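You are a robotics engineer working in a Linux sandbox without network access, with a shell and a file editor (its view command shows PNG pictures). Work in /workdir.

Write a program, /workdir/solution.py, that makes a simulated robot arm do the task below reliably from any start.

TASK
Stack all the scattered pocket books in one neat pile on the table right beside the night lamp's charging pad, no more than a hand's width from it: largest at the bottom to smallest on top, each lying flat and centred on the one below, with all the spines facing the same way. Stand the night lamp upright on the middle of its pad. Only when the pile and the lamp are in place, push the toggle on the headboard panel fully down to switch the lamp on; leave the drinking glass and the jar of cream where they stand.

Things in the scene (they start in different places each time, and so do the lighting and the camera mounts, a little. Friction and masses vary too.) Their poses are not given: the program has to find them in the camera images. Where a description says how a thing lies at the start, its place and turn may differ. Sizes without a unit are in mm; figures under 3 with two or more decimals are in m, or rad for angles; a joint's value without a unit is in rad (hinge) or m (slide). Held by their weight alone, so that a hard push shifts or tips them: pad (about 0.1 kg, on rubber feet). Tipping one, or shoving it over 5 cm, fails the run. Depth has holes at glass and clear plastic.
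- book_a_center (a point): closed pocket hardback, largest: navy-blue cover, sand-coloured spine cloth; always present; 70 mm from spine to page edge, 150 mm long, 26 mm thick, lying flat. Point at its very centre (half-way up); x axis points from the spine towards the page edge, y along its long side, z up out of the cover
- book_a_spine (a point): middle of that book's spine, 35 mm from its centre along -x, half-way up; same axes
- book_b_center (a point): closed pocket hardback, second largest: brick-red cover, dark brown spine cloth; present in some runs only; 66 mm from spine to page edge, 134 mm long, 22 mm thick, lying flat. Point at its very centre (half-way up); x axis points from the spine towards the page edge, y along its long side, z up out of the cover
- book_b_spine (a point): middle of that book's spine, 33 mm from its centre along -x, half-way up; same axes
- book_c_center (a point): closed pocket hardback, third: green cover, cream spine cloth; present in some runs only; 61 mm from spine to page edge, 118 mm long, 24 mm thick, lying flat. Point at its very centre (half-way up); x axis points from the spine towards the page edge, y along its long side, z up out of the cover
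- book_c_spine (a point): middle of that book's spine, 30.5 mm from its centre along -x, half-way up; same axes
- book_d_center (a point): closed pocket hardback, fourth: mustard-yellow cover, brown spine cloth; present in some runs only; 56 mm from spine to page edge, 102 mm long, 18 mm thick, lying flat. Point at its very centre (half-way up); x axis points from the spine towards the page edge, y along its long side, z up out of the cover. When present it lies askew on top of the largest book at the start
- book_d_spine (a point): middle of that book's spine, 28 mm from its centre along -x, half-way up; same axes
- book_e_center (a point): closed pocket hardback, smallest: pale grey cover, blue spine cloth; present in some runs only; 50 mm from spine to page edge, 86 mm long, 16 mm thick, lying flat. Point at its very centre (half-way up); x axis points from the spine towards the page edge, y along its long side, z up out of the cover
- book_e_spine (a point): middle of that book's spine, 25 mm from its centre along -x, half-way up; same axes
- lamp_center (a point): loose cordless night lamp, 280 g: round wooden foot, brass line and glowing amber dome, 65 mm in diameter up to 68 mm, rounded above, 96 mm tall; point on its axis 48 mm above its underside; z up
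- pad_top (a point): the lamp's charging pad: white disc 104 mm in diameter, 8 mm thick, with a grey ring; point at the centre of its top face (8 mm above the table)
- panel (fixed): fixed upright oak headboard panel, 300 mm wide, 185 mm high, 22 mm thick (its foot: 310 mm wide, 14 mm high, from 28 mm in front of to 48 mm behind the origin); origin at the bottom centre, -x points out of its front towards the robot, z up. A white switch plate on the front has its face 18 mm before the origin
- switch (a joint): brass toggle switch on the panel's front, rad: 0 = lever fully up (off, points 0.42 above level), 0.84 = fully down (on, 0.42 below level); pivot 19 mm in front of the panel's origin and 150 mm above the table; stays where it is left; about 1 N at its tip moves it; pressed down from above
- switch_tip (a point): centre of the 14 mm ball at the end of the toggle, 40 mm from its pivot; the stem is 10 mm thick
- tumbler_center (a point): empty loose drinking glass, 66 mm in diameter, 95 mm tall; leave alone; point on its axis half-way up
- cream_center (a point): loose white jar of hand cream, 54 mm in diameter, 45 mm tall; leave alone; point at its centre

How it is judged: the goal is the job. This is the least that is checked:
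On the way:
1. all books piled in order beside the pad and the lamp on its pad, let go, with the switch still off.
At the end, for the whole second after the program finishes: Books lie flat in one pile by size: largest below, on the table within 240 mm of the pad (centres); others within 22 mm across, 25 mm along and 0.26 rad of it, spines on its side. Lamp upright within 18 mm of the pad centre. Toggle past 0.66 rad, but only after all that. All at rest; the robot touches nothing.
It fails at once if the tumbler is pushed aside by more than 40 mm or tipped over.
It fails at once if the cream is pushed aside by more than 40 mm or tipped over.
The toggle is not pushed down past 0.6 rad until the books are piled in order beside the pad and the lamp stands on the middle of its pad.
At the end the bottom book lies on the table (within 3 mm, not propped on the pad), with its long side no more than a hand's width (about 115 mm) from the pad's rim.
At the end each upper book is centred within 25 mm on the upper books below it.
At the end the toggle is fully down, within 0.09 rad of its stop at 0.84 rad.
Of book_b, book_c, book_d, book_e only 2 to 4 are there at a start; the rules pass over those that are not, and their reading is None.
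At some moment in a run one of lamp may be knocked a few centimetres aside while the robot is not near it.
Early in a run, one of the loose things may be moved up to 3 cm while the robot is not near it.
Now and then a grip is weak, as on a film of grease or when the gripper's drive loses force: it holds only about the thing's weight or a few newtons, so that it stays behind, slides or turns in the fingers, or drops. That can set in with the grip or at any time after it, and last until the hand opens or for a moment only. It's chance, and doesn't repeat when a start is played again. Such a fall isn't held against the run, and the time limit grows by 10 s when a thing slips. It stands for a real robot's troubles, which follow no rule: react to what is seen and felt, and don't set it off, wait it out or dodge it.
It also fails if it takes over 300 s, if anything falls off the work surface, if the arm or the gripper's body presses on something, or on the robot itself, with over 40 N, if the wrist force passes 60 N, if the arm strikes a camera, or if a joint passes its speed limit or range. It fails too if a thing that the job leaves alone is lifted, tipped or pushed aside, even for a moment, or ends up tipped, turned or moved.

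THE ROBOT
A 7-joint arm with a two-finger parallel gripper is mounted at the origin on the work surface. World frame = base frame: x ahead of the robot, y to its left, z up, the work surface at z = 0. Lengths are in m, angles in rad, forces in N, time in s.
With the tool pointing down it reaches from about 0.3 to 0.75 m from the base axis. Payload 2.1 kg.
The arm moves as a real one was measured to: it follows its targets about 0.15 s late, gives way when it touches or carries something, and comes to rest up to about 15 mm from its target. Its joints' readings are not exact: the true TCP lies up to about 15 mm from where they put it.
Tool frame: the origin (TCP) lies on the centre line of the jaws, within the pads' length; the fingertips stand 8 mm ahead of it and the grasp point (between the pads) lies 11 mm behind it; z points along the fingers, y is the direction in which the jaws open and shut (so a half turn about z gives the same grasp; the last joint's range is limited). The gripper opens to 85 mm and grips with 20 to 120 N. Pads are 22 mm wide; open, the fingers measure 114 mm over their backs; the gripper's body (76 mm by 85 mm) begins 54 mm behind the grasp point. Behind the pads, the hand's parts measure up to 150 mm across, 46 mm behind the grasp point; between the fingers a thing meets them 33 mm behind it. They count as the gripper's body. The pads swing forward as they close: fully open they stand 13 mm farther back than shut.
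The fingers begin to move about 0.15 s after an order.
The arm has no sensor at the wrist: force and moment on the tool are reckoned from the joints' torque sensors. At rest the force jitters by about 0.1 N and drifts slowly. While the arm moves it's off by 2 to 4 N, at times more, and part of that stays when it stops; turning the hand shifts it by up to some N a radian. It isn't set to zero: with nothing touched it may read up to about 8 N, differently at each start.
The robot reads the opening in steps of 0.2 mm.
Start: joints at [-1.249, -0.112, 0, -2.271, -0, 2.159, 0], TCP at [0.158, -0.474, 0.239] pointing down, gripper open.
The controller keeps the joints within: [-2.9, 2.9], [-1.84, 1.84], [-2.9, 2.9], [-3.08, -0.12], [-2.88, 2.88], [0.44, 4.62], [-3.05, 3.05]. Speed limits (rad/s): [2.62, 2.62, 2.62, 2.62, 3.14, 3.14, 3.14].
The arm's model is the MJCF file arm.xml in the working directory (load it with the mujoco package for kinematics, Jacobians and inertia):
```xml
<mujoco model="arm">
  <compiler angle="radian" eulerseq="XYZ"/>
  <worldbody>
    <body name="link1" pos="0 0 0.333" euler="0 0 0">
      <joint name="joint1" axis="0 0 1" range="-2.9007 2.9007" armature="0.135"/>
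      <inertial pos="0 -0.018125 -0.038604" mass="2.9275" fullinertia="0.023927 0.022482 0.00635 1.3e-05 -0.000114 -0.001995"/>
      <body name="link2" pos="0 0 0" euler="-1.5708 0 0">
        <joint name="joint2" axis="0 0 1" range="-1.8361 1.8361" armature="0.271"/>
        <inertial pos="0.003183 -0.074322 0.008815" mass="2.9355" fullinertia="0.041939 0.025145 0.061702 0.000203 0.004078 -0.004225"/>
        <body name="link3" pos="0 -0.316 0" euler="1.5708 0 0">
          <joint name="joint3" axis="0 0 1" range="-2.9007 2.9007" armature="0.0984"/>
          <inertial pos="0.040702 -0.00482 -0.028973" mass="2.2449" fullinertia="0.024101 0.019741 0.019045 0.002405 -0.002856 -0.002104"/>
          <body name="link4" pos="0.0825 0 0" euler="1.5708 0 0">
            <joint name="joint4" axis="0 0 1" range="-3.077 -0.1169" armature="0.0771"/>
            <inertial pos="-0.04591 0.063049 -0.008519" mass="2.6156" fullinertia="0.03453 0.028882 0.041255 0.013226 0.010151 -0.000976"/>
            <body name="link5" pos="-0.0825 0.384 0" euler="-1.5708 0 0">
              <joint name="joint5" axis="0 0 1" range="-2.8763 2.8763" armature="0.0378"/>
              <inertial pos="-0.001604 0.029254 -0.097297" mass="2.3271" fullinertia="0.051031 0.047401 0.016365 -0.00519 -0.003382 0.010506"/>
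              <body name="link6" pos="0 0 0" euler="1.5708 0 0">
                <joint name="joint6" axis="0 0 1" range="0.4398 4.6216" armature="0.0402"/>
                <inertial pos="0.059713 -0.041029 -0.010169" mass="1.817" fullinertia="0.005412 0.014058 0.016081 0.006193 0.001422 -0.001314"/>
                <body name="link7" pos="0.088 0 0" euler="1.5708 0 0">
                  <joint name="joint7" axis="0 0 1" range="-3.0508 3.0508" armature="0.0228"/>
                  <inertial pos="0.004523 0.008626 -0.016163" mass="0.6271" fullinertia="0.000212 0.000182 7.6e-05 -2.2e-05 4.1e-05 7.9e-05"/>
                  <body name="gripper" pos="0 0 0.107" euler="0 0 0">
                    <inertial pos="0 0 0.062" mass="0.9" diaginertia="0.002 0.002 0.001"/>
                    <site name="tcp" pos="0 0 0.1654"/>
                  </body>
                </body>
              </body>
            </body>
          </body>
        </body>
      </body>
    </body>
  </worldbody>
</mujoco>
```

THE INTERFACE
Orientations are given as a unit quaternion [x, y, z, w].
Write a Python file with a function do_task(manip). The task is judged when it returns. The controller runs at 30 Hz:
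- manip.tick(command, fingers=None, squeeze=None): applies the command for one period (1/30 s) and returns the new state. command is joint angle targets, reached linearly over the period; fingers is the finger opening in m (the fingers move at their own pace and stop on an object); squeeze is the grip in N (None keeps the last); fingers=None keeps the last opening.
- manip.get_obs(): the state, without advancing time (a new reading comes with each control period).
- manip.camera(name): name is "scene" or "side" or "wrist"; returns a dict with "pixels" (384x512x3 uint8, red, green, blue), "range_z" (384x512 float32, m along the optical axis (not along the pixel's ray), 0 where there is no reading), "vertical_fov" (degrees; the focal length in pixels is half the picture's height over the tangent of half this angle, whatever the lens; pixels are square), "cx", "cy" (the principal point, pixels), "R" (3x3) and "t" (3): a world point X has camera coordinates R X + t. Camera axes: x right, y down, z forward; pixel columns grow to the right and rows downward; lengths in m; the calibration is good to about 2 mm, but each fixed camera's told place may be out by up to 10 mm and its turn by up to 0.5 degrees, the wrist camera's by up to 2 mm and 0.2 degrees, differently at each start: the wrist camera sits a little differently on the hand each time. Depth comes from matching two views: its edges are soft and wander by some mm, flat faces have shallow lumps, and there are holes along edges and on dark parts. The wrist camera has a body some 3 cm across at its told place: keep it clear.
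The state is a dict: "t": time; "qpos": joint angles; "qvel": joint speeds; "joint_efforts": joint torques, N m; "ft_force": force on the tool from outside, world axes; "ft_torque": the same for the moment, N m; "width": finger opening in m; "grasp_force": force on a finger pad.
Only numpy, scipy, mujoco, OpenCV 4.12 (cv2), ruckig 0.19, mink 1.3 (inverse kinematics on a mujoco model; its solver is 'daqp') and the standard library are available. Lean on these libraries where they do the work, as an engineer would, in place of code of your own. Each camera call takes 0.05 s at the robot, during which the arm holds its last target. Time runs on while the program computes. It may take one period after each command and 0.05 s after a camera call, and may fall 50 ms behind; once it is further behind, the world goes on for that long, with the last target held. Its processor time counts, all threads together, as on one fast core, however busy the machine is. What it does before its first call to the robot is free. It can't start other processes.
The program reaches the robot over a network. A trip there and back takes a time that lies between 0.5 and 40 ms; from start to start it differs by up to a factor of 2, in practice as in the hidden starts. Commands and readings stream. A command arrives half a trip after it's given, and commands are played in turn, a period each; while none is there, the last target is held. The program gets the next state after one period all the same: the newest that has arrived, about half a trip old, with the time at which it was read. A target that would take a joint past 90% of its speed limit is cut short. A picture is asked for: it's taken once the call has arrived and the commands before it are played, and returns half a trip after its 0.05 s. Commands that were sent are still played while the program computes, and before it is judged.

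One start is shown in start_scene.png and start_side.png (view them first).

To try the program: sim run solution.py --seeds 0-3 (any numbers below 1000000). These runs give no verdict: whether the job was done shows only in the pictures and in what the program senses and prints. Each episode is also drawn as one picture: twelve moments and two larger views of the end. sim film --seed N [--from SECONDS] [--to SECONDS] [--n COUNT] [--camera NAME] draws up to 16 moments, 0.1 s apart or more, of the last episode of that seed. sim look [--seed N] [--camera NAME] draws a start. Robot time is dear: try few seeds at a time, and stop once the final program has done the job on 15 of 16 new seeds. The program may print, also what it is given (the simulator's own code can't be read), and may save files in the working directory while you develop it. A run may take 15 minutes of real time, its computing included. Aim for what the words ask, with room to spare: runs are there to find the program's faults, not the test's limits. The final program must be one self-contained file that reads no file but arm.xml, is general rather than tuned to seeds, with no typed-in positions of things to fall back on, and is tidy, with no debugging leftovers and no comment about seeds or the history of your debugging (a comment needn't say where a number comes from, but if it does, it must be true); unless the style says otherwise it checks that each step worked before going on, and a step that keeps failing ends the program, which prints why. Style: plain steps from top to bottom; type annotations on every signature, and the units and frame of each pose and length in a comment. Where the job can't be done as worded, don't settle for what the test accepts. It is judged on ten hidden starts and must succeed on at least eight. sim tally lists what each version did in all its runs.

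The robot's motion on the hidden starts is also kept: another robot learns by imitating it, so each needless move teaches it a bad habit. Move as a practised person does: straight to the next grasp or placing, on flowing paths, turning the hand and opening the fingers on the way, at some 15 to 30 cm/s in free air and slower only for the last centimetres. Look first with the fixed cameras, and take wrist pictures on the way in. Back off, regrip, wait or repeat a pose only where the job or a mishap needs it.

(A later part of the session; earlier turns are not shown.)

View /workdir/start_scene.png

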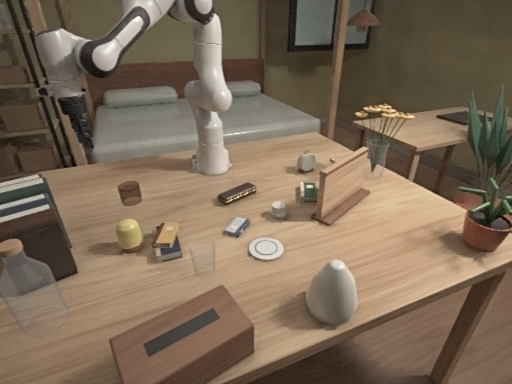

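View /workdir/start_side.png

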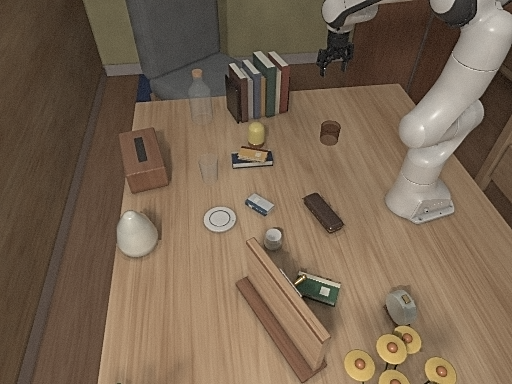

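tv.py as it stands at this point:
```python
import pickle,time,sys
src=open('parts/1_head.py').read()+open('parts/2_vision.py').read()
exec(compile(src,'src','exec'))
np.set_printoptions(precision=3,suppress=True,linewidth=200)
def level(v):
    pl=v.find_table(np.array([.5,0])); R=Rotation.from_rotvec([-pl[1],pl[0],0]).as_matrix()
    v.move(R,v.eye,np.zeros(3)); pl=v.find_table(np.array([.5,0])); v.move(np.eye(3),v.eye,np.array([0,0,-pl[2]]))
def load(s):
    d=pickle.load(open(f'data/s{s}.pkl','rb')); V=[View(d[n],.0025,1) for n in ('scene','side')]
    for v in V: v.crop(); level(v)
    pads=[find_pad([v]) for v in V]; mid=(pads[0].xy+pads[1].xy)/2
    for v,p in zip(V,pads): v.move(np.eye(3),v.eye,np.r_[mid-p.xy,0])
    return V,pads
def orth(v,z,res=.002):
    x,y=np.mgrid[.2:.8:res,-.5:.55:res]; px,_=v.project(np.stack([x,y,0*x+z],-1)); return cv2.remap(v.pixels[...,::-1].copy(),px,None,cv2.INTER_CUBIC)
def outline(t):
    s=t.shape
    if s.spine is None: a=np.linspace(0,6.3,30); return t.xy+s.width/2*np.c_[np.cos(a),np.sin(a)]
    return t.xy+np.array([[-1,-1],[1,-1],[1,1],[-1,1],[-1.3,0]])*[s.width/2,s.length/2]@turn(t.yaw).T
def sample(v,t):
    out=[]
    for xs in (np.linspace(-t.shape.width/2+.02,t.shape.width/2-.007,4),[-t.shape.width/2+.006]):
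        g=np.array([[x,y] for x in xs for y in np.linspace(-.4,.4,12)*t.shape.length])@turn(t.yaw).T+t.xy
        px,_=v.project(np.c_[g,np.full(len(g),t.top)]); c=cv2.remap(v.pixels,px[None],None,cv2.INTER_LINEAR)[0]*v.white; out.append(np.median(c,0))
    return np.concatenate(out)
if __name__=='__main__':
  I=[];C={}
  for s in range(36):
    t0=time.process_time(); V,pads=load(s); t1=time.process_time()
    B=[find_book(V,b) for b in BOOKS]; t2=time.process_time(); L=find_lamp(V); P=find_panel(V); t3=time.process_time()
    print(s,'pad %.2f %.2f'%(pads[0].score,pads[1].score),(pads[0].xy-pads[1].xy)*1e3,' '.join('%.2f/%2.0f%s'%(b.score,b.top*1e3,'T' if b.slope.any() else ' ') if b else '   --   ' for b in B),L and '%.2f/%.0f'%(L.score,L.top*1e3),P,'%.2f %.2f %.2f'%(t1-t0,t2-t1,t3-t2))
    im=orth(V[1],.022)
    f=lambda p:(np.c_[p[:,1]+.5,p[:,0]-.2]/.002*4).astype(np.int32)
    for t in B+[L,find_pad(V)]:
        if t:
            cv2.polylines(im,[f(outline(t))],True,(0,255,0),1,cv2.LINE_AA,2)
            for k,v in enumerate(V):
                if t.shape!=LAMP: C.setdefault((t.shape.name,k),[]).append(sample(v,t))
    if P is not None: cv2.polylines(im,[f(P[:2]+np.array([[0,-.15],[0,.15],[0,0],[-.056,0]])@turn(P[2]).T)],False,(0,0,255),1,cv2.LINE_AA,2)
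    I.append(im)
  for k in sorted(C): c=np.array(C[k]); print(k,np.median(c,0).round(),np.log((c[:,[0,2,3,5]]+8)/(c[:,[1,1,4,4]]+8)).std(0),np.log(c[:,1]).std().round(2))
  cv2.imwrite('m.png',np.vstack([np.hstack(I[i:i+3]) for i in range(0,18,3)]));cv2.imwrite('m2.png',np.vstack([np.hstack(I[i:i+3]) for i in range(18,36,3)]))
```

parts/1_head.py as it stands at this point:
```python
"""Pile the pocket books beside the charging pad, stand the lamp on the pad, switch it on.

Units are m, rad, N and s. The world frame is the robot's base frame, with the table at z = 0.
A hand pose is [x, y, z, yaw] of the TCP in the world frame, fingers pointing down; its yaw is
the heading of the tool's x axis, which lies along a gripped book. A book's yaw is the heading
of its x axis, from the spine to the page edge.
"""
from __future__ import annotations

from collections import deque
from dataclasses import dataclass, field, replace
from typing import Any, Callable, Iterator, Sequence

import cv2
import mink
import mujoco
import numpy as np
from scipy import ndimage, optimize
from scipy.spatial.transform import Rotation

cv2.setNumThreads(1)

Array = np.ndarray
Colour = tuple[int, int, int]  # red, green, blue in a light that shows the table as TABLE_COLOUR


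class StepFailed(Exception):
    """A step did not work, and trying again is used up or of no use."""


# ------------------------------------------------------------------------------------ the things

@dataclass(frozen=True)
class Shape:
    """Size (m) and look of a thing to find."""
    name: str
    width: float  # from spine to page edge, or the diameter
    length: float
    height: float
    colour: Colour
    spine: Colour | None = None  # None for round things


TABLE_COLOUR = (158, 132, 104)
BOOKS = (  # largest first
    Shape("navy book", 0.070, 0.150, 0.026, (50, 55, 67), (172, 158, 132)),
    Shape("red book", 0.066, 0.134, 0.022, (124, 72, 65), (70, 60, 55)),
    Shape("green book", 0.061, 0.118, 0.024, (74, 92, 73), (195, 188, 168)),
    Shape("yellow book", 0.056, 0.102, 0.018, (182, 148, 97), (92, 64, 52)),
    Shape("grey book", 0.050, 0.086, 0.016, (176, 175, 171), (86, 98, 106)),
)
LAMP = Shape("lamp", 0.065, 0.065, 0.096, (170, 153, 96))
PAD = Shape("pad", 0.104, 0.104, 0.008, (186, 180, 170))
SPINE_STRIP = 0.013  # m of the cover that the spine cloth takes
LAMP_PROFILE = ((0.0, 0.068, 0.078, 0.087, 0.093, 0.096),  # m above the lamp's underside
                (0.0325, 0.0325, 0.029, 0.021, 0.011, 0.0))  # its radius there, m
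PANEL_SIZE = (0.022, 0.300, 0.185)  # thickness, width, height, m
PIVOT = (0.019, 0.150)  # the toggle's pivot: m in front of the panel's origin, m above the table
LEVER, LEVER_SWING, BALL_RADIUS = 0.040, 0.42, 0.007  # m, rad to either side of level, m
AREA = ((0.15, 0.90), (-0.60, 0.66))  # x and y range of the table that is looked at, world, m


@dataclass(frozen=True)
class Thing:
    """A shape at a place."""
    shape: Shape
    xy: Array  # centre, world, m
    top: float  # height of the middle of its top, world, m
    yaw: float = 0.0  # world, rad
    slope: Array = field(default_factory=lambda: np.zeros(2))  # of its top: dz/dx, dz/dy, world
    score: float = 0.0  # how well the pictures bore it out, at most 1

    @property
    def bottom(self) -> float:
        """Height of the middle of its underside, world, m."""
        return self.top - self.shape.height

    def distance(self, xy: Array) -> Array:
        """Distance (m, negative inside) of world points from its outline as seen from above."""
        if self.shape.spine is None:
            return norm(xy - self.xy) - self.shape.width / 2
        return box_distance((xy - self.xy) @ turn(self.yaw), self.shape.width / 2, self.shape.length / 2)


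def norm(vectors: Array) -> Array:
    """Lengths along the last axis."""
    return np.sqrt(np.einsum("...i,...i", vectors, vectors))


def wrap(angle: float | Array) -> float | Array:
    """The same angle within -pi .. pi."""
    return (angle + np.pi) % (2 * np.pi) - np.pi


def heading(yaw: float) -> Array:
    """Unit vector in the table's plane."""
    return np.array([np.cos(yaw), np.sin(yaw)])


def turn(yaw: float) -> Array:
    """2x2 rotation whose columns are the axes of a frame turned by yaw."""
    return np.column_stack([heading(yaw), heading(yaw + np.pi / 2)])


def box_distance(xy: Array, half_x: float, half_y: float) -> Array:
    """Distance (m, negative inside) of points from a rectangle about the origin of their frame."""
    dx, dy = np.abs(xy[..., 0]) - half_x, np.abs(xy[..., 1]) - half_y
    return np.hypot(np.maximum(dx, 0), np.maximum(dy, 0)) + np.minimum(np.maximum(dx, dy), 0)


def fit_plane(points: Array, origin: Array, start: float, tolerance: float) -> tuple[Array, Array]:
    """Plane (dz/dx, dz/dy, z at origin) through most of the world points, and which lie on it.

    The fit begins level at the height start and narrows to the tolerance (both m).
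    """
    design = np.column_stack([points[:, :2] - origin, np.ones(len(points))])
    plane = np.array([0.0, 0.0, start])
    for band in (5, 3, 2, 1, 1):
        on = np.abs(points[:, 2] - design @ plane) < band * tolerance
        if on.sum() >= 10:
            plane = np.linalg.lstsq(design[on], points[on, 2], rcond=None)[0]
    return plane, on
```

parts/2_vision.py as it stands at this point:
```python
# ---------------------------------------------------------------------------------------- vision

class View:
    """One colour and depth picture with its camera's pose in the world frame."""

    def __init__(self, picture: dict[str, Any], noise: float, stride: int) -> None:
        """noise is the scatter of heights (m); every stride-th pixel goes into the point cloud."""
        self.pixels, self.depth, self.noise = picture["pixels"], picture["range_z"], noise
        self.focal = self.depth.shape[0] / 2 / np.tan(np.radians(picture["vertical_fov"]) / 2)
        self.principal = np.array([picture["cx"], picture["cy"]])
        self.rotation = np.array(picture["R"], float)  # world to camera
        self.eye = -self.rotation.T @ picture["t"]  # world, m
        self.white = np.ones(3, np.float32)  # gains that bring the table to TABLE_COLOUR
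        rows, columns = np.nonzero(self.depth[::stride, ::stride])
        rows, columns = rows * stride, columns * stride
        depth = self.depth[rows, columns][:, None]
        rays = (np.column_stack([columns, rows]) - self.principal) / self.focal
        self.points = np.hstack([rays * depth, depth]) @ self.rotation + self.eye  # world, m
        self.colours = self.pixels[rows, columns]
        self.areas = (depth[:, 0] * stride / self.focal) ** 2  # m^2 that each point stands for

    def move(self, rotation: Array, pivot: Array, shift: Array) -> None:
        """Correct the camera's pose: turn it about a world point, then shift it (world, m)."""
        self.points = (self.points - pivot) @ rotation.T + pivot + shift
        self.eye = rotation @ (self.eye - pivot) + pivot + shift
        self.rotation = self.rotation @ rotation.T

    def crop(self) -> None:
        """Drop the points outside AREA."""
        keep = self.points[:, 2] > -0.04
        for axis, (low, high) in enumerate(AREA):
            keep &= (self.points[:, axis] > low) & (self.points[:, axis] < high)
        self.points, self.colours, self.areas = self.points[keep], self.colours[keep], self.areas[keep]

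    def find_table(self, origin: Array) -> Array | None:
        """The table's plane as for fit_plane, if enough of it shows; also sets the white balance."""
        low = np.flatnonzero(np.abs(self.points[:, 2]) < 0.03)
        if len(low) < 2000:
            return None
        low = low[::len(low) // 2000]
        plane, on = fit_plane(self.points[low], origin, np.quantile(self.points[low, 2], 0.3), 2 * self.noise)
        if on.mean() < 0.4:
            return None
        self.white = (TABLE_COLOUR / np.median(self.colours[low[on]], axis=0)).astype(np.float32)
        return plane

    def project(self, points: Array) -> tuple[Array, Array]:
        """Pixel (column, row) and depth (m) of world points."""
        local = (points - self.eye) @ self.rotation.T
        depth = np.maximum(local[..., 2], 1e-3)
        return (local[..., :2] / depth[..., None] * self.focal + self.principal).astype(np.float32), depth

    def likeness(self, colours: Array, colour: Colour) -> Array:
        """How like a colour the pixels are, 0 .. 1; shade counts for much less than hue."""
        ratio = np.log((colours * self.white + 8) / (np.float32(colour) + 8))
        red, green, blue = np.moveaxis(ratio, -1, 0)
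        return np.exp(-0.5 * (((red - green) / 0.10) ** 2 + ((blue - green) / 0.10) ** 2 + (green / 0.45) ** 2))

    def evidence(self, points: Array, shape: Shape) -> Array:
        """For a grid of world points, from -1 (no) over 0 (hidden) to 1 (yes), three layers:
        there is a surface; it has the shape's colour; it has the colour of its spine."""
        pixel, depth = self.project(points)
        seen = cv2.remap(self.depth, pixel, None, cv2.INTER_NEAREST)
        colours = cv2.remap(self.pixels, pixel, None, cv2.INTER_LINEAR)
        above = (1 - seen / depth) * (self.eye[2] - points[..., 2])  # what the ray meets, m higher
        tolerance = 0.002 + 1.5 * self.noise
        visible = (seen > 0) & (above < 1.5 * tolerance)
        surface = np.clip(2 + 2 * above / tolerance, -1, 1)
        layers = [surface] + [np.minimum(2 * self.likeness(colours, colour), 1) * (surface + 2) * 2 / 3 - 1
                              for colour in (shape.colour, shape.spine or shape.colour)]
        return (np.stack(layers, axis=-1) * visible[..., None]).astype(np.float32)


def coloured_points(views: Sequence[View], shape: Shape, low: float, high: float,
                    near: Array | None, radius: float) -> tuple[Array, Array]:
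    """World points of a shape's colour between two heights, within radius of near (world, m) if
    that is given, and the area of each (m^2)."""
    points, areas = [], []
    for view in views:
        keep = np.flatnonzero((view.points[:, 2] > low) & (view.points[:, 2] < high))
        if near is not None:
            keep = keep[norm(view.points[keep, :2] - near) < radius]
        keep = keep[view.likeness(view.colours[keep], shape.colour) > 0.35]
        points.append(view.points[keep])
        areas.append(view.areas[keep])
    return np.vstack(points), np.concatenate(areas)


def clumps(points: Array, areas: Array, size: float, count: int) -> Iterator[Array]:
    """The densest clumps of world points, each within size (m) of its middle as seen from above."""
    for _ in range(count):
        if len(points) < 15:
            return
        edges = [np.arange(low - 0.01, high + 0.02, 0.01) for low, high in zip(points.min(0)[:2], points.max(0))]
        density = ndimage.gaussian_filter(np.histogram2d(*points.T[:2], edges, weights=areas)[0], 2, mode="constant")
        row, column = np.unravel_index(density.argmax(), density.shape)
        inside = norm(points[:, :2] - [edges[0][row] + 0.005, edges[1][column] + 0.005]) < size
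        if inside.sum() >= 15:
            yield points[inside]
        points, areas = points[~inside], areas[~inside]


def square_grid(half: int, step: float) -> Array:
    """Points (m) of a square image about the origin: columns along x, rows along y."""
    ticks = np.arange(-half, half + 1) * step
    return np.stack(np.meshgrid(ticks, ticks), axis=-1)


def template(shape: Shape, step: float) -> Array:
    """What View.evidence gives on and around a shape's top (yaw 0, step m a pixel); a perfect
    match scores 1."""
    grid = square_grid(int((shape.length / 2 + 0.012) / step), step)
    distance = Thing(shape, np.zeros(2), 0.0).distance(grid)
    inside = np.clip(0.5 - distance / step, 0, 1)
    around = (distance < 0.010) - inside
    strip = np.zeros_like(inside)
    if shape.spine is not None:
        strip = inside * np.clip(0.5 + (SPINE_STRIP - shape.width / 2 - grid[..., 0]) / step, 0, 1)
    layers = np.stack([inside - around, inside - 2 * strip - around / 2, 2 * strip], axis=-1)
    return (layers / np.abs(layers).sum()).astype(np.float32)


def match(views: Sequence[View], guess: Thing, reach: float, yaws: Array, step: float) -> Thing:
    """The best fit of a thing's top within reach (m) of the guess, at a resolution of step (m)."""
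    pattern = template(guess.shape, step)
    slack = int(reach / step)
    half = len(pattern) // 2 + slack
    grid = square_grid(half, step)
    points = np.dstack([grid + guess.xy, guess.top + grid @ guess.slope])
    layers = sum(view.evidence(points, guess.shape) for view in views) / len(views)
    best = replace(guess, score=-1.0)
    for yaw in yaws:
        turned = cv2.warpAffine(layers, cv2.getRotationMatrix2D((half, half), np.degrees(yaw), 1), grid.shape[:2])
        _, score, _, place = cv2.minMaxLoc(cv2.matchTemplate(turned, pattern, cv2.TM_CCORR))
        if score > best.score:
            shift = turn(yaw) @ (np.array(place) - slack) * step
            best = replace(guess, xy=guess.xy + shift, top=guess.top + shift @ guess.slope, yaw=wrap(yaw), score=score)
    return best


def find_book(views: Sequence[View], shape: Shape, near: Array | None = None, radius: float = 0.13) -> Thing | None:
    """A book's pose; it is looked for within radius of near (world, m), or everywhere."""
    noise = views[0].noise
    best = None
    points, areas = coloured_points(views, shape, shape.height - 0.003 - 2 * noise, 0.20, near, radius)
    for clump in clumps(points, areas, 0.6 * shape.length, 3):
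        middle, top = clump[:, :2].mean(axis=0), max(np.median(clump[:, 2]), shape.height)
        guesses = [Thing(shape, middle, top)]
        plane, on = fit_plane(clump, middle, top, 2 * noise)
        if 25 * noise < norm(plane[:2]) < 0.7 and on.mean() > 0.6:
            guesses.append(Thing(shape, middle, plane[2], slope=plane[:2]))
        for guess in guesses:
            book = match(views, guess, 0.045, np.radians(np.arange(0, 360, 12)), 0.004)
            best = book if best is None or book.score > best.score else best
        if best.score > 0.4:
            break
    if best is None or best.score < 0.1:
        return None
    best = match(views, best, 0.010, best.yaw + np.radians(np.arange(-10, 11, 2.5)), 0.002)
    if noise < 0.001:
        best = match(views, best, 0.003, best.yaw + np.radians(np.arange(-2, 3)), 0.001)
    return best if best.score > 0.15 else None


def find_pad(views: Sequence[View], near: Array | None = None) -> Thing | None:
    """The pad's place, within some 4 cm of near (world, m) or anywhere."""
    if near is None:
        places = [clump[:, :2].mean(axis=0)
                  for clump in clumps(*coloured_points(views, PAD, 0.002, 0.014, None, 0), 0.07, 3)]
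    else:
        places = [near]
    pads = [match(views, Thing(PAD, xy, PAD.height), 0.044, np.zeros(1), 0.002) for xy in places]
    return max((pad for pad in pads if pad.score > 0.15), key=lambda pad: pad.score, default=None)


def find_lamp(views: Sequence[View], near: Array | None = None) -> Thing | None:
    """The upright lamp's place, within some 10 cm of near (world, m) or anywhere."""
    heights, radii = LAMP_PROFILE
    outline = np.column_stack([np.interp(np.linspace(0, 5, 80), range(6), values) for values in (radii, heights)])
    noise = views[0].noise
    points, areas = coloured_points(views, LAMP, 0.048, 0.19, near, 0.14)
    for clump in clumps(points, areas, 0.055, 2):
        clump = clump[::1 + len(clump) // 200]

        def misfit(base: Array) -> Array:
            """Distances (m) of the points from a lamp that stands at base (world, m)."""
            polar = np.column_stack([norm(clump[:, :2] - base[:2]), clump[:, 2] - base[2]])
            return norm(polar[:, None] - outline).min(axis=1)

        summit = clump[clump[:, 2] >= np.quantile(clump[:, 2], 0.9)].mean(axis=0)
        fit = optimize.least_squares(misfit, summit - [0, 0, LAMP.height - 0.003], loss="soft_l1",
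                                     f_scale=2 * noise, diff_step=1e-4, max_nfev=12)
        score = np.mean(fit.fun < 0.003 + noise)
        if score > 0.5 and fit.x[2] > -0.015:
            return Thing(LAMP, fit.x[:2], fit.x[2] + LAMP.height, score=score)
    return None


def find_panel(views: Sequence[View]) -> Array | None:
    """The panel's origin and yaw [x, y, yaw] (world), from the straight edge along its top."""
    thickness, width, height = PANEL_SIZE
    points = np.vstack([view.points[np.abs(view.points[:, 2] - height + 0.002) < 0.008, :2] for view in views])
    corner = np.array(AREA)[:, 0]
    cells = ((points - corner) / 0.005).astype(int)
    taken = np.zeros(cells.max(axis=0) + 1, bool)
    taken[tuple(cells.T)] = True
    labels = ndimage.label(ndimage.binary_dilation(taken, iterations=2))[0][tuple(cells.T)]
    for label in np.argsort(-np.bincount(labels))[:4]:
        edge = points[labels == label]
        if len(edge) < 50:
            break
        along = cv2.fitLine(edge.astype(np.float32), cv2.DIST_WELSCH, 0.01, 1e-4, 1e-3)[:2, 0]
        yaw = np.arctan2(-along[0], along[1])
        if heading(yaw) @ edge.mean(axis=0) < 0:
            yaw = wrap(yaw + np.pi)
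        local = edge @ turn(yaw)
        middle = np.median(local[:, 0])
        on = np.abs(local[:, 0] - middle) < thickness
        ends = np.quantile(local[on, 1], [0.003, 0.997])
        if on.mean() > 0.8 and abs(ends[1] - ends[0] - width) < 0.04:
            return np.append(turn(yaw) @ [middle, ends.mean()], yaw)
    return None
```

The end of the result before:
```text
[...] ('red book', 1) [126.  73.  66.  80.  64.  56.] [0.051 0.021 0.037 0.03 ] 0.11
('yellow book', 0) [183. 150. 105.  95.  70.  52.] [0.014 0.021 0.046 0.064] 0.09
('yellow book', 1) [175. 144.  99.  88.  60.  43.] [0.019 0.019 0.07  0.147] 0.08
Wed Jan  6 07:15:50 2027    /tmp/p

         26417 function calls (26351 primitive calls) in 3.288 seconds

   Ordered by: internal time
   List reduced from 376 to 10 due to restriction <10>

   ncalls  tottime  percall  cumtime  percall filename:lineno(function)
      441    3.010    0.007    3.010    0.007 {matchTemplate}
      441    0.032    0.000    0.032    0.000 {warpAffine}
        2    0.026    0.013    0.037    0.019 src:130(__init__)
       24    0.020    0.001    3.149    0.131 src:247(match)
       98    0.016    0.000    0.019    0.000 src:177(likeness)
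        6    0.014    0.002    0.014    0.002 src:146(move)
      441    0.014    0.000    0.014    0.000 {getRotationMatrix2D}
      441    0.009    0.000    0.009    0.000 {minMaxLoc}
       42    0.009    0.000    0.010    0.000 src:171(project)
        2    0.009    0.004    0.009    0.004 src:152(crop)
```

```bash
cd /workdir; export OPENBLAS_NUM_THREADS=1; python - <<'E'
p='parts/1_head.py'; s=open(p).read()
s=s.replace("from scipy import ndimage, optimize","from scipy import fft, ndimage, optimize")
s=s.replace("(124, 72, 65), (70, 60, 55)","(126, 74, 66), (76, 62, 55)").replace("(74, 92, 73), (195, 188, 168)","(76, 94, 73), (185, 178, 156)").replace("(182, 148, 97), (92, 64, 52)","(180, 147, 98), (92, 64, 52)")
open(p,'w').write(s)
p='parts/2_vision.py'; s=open(p).read()
a=s.index("def match("); b=s.index("def find_pad(")
s=s[:a]+'''def match(views: Sequence[View], guess: Thing, reach: float, yaws: Array, step: float) -> Thing:
    """The best fit of a thing's top within reach (m) of the guess, at a resolution of step (m)."""
    pattern = template(guess.shape, step)
    slack = int(reach / step)
    half = len(pattern) // 2 + slack
    grid = square_grid(half, step)
    points = np.dstack([grid + guess.xy, guess.top + grid @ guess.slope])
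    layers = sum(view.evidence(points, guess.shape) for view in views) / len(views)
    size = (fft.next_fast_len(len(grid), real=True),) * 2
    spectrum = fft.rfft2(np.moveaxis(pattern, -1, 0), size).conj()
    best = replace(guess, score=-1.0)
    for yaw in yaws:
        turned = cv2.warpAffine(layers, cv2.getRotationMatrix2D((half, half), np.degrees(yaw), 1), size)
        scores = fft.irfft2((fft.rfft2(np.moveaxis(turned, -1, 0)) * spectrum).sum(axis=0), size)
        _, score, _, place = cv2.minMaxLoc(scores[:2 * slack + 1, :2 * slack + 1])
        if score > best.score:
            shift = turn(yaw) @ (np.array(place) - slack) * step
            best = replace(guess, xy=guess.xy + shift, top=guess.top + shift @ guess.slope, yaw=wrap(yaw), score=score)
    return best


def rough_fit(views: Sequence[View], guess: Thing) -> Thing:
    """A book's pose, at any yaw, within some 4 cm of the guess."""
    return match(views, guess, 0.045, np.radians(np.arange(0, 360, 12)), 0.005)


def fine_fit(views: Sequence[View], book: Thing) -> Thing:
    """A roughly fitted book's pose, as exactly as the pictures allow."""
    book = match(views, book, 0.008, book.yaw + np.radians(np.arange(-9, 10, 3)), 0.002)
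    if views[0].noise < 0.001:
        book = match(views, book, 0.003, book.yaw + np.radians(np.arange(-2, 3)), 0.001)
    return book


def find_book(views: Sequence[View], shape: Shape, ceiling: float, near: Array | None = None) -> Thing | None:
    """A book's pose. It is looked for below the ceiling (world, m), and within some 13 cm of
    near (world, m) if that is given."""
    noise = views[0].noise
    best = Thing(shape, np.zeros(2), 0.0)
    points, areas = coloured_points(views, shape, shape.height - 0.002 - noise, ceiling, near, 0.13)
    for clump in clumps(points, areas, 0.6 * shape.length, 6 if near is None else 3):
        middle = clump[:, :2].mean(axis=0)
        top = np.median(clump[:, 2])
        plane, on = fit_plane(clump, middle, top, 2 * noise)
        book = rough_fit(views, Thing(shape, middle, max(top, shape.height)))
        if 0.04 < norm(plane[:2]) < 0.8 and on.mean() > 0.6 and (book.score < 0.35 or noise < 0.001):
            tilted = rough_fit(views, Thing(shape, middle, plane[2], slope=plane[:2]))
            book = tilted if tilted.score > book.score + 20 * noise else book
        best = max(best, book, key=lambda fit: fit.score)
        if best.score > 0.35:
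            break
    if best.score < 0.15:
        return None
    best = fine_fit(views, best)
    return best if best.score > 0.3 else None


'''+s[b:]
open(p,'w').write(s)
s=open('tv.py').read()
s=s.replace("B=[find_book(V,b) for b in BOOKS];","B=[find_book(V,b,.055) for b in BOOKS]\n    if B[3] and B[3].bottom>.013: B[0]=fine_fit(V,rough_fit(V,Thing(BOOKS[0],B[3].xy,.026)))\n    pass;")
open('tv.py','w').write(s)
E
python tv.py
```

View /workdir/m.png

View /workdir/m2.png

```text
0 pad 0.82 0.76 [ 0.433 -6.576] 0.21/26  0.51/22  0.62/24  0.56/42  0.56/16  0.88/95 [0.551 0.438 0.601] 0.09 0.10 0.02
1 pad 0.82 0.74 [ 3.512 -4.781] 0.26/26     --    0.55/25  0.60/43  0.65/16  0.91/97 [0.562 0.434 0.848] 0.09 0.14 0.02
2 pad 0.80 0.68 [-7.787 -5.182] 0.30/26     --    0.42/24  0.53/42  0.48/16  0.94/96 [0.564 0.448 0.539] 0.09 0.13 0.03
3 pad 0.78 0.73 [ 0.856 -7.556] 0.26/26  0.55/22     --    0.57/42  0.48/16  0.89/97 [0.527 0.399 0.737] 0.09 0.11 0.02
4 pad 0.81 0.77 [-5.33  3.2 ] 0.23/26  0.61/22     --    0.52/42     --    0.94/96 [0.574 0.429 0.587] 0.08 0.13 0.02
5 pad 0.75 0.66 [5.57  1.693] 0.29/26  0.52/22  0.54/24  0.48/42  0.60/16  0.94/95 [0.56  0.393 0.4  ] 0.08 0.13 0.03
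6 pad 0.76 0.79 [ 3.657 -8.701] 0.22/26  0.39/22     --    0.51/44  0.41/16  0.92/98 [0.511 0.431 0.68 ] 0.08 0.08 0.02
7 pad 0.75 0.75 [-5.767  1.403] 0.27/26     --    0.62/24  0.61/44  0.53/17  0.90/96 [0.613 0.395 0.465] 0.09 0.11 0.02
8 pad 0.79 0.67 [8.903 3.665] 0.20/26  0.42/22  0.61/24  0.48/41  0.56/16  0.93/96 [0.483 0.364 0.723] 0.09 0.09 0.02
9 pad 0.77 0.68 [-7.158 -7.024] 0.23/26  0.45/22  0.61/24  0.48/43  0.51/16  0.85/96 [0.567 0.378 0.685] 0.09 0.11 0.02
10 pad 0.81 0.72 [-0.931 -7.962] 0.17/26  0.41/22  0.59/24  0.52/44  0.41/16  0.92/97 [0.566 0.435 0.47 ] 0.08 0.09 0.02
11 pad 0.82 0.71 [-8.777 -1.393] 0.29/26  0.48/23  0.67/24  0.60/43  0.50/16  0.82/96 [0.543 0.413 0.652] 0.08 0.10 0.02
12 pad 0.80 0.72 [-0.857 -9.779] 0.27/26  0.51/22  0.69/24  0.53/42  0.58/16  0.85/96 [0.587 0.426 0.604] 0.08 0.09 0.03
13 pad 0.79 0.70 [-6.134 -2.198] 0.32/26  0.43/22  0.65/24  0.62/41  0.47/16  0.95/97 [0.61  0.368 0.589] 0.08 0.12 0.02
14 pad 0.75 0.80 [-4.108 -3.634] 0.17/26  0.59/22     --    0.52/44     --    0.90/96 [0.56  0.399 0.664] 0.07 0.15 0.02
15 pad 0.75 0.63 [  2.415 -15.688] 0.27/26     --    0.61/25  0.59/41  0.60/16  0.94/97 [0.531 0.4   0.457] 0.09 0.10 0.02
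16 pad 0.77 0.76 [ 3.352 -1.887] 0.45/26  0.50/22  0.62/24     --       --    0.86/96 [0.583 0.329 0.495] 0.08 0.16 0.02
17 pad 0.80 0.79 [ 2.511 -9.08 ] 0.23/26  0.56/22     --    0.57/44  0.53/16  0.92/98 [0.591 0.398 0.43 ] 0.08 0.10 0.02
18 pad 0.82 0.77 [5.49  0.326] 0.20/26  0.57/22  0.44/24  0.54/45  0.49/16  0.91/96 [0.49  0.42  0.535] 0.11 0.11 0.02
19 pad 0.78 0.63 [-14.108  -2.501] 0.29/26  0.48/22  0.62/24  0.52/42  0.56/16  0.95/96 [0.507 0.358 0.341] 0.09 0.11 0.02
20 pad 0.82 0.74 [-6.883 -2.43 ] 0.24/26  0.61/22  0.57/24  0.55/41  0.67/16  0.94/97 [0.603 0.348 0.507] 0.10 0.12 0.02
21 pad 0.82 0.73 [ 2.552 -9.966] 0.22/26  0.39/22  0.67/24  0.54/41  0.57/16  0.90/97 [0.625 0.335 0.539] 0.08 0.12 0.02
22 pad 0.82 0.73 [-5.897  4.974] 0.17/26  0.42/22  0.56/24  0.55/42  0.48/16  0.92/97 [0.585 0.373 0.503] 0.10 0.08 0.02
23 pad 0.77 0.71 [-6.736  6.886] 0.51/26     --    0.63/24     --    0.40/16  0.93/95 [0.541 0.44  0.727] 0.10 0.13 0.02
24 pad 0.75 0.76 [-7.149  6.149] 0.56/26  0.54/22     --       --    0.51/16  0.89/100 [0.549 0.46  0.815] 0.09 0.11 0.03
25 pad 0.81 0.68 [  7.588 -13.538] 0.24/26  0.48/22  0.58/24  0.62/43  0.48/16  0.93/95 [0.533 0.453 0.611] 0.09 0.10 0.02
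26 pad 0.79 0.70 [0.234 1.651] 0.21/26  0.45/22  0.55/24  0.51/43  0.50/16  0.94/96 [0.624 0.285 0.493] 0.09 0.12 0.02
27 pad 0.82 0.74 [ 6.315 -0.719] 0.32/26  0.61/22  0.59/24  0.48/42     --    0.91/98 [0.53  0.405 0.593] 0.09 0.17 0.03
28 pad 0.80 0.75 [ 3.811 -2.852] 0.22/26  0.60/22  0.59/25  0.55/40  0.52/16  0.93/97 [0.57  0.339 0.263] 0.09 0.11 0.03
29 pad 0.78 0.62 [  9.066 -11.283] 0.22/26  0.52/22  0.55/24  0.67/42  0.46/16  0.94/96 [0.526 0.369 0.487] 0.08 0.10 0.02
30 pad 0.79 0.75 [0.339 2.051] 0.28/26  0.49/22     --    0.57/43     --    0.85/96 [0.542 0.443 0.654] 0.08 0.13 0.03
31 pad 0.83 0.75 [1.875 1.186] 0.19/26  0.53/22  0.53/24  0.49/42  0.44/16  0.88/98 [0.599 0.354 0.646] 0.08 0.10 0.02
32 pad 0.73 0.77 [-9.828 -1.356] 0.23/26  0.62/22     --    0.61/43  0.38/17  0.93/99 [0.582 0.425 0.625] 0.08 0.10 0.02
33 pad 0.77 0.70 [4.841 0.881] 0.19/26  0.56/22  0.50/24  0.61/42  0.59/16  0.91/98 [0.593 0.405 0.539] 0.09 0.08 0.02
34 pad 0.78 0.72 [ 9.054 -7.02 ] 0.40/27  0.49/22     --       --    0.38/16  0.91/97 [0.491 0.408 0.597] 0.08 0.13 0.03
35 pad 0.79 0.65 [  2.25  -15.797] 0.32/26  0.50/22  0.62/24  0.52/41  0.60/16  0.86/98 [0.539 0.472 0.833] 0.08 0.12 0.02
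('green book', 0) [ 89. 100.  78. 181. 171. 148.] [0.065 0.018 0.017 0.015] 0.15
('green book', 1) [ 72.  90.  71. 191. 185. 164.] [0.046 0.021 0.016 0.011] 0.15
('grey book', 0) [179. 176. 166.  95.  94.  87.] [0.016 0.024 0.042 0.049] 0.13
('grey book', 1) [170. 166. 162.  69.  76.  81.] [0.013 0.012 0.045 0.044] 0.13
('navy book', 0) [114.  95.  78. 132. 113.  90.] [0.07  0.122 0.032 0.06 ] 0.22
('navy book', 1) [144. 119.  86. 162. 142. 105.] [0.081 0.207 0.055 0.09 ] 0.33
('pad', 0) [191. 183. 172. 179. 166. 147.] [0.02  0.017 0.025 0.022] 0.06
('pad', 1) [182. 177. 169. 166. 150. 133.] [0.017 0.018 0.028 0.033] 0.06
('red book', 0) [129.  80.  70.  86.  64.  52.] [0.069 0.018 0.068 0.038] 0.17
('red book', 1) [126.  73.  66.  79.  63.  56.] [0.053 0.023 0.038 0.03 ] 0.11
('yellow book', 0) [184. 149. 106.  94.  70.  53.] [0.014 0.019 0.035 0.064] 0.08
('yellow book', 1) [175. 144.  99.  89.  59.  43.] [0.015 0.021 0.066 0.167] 0.08
```

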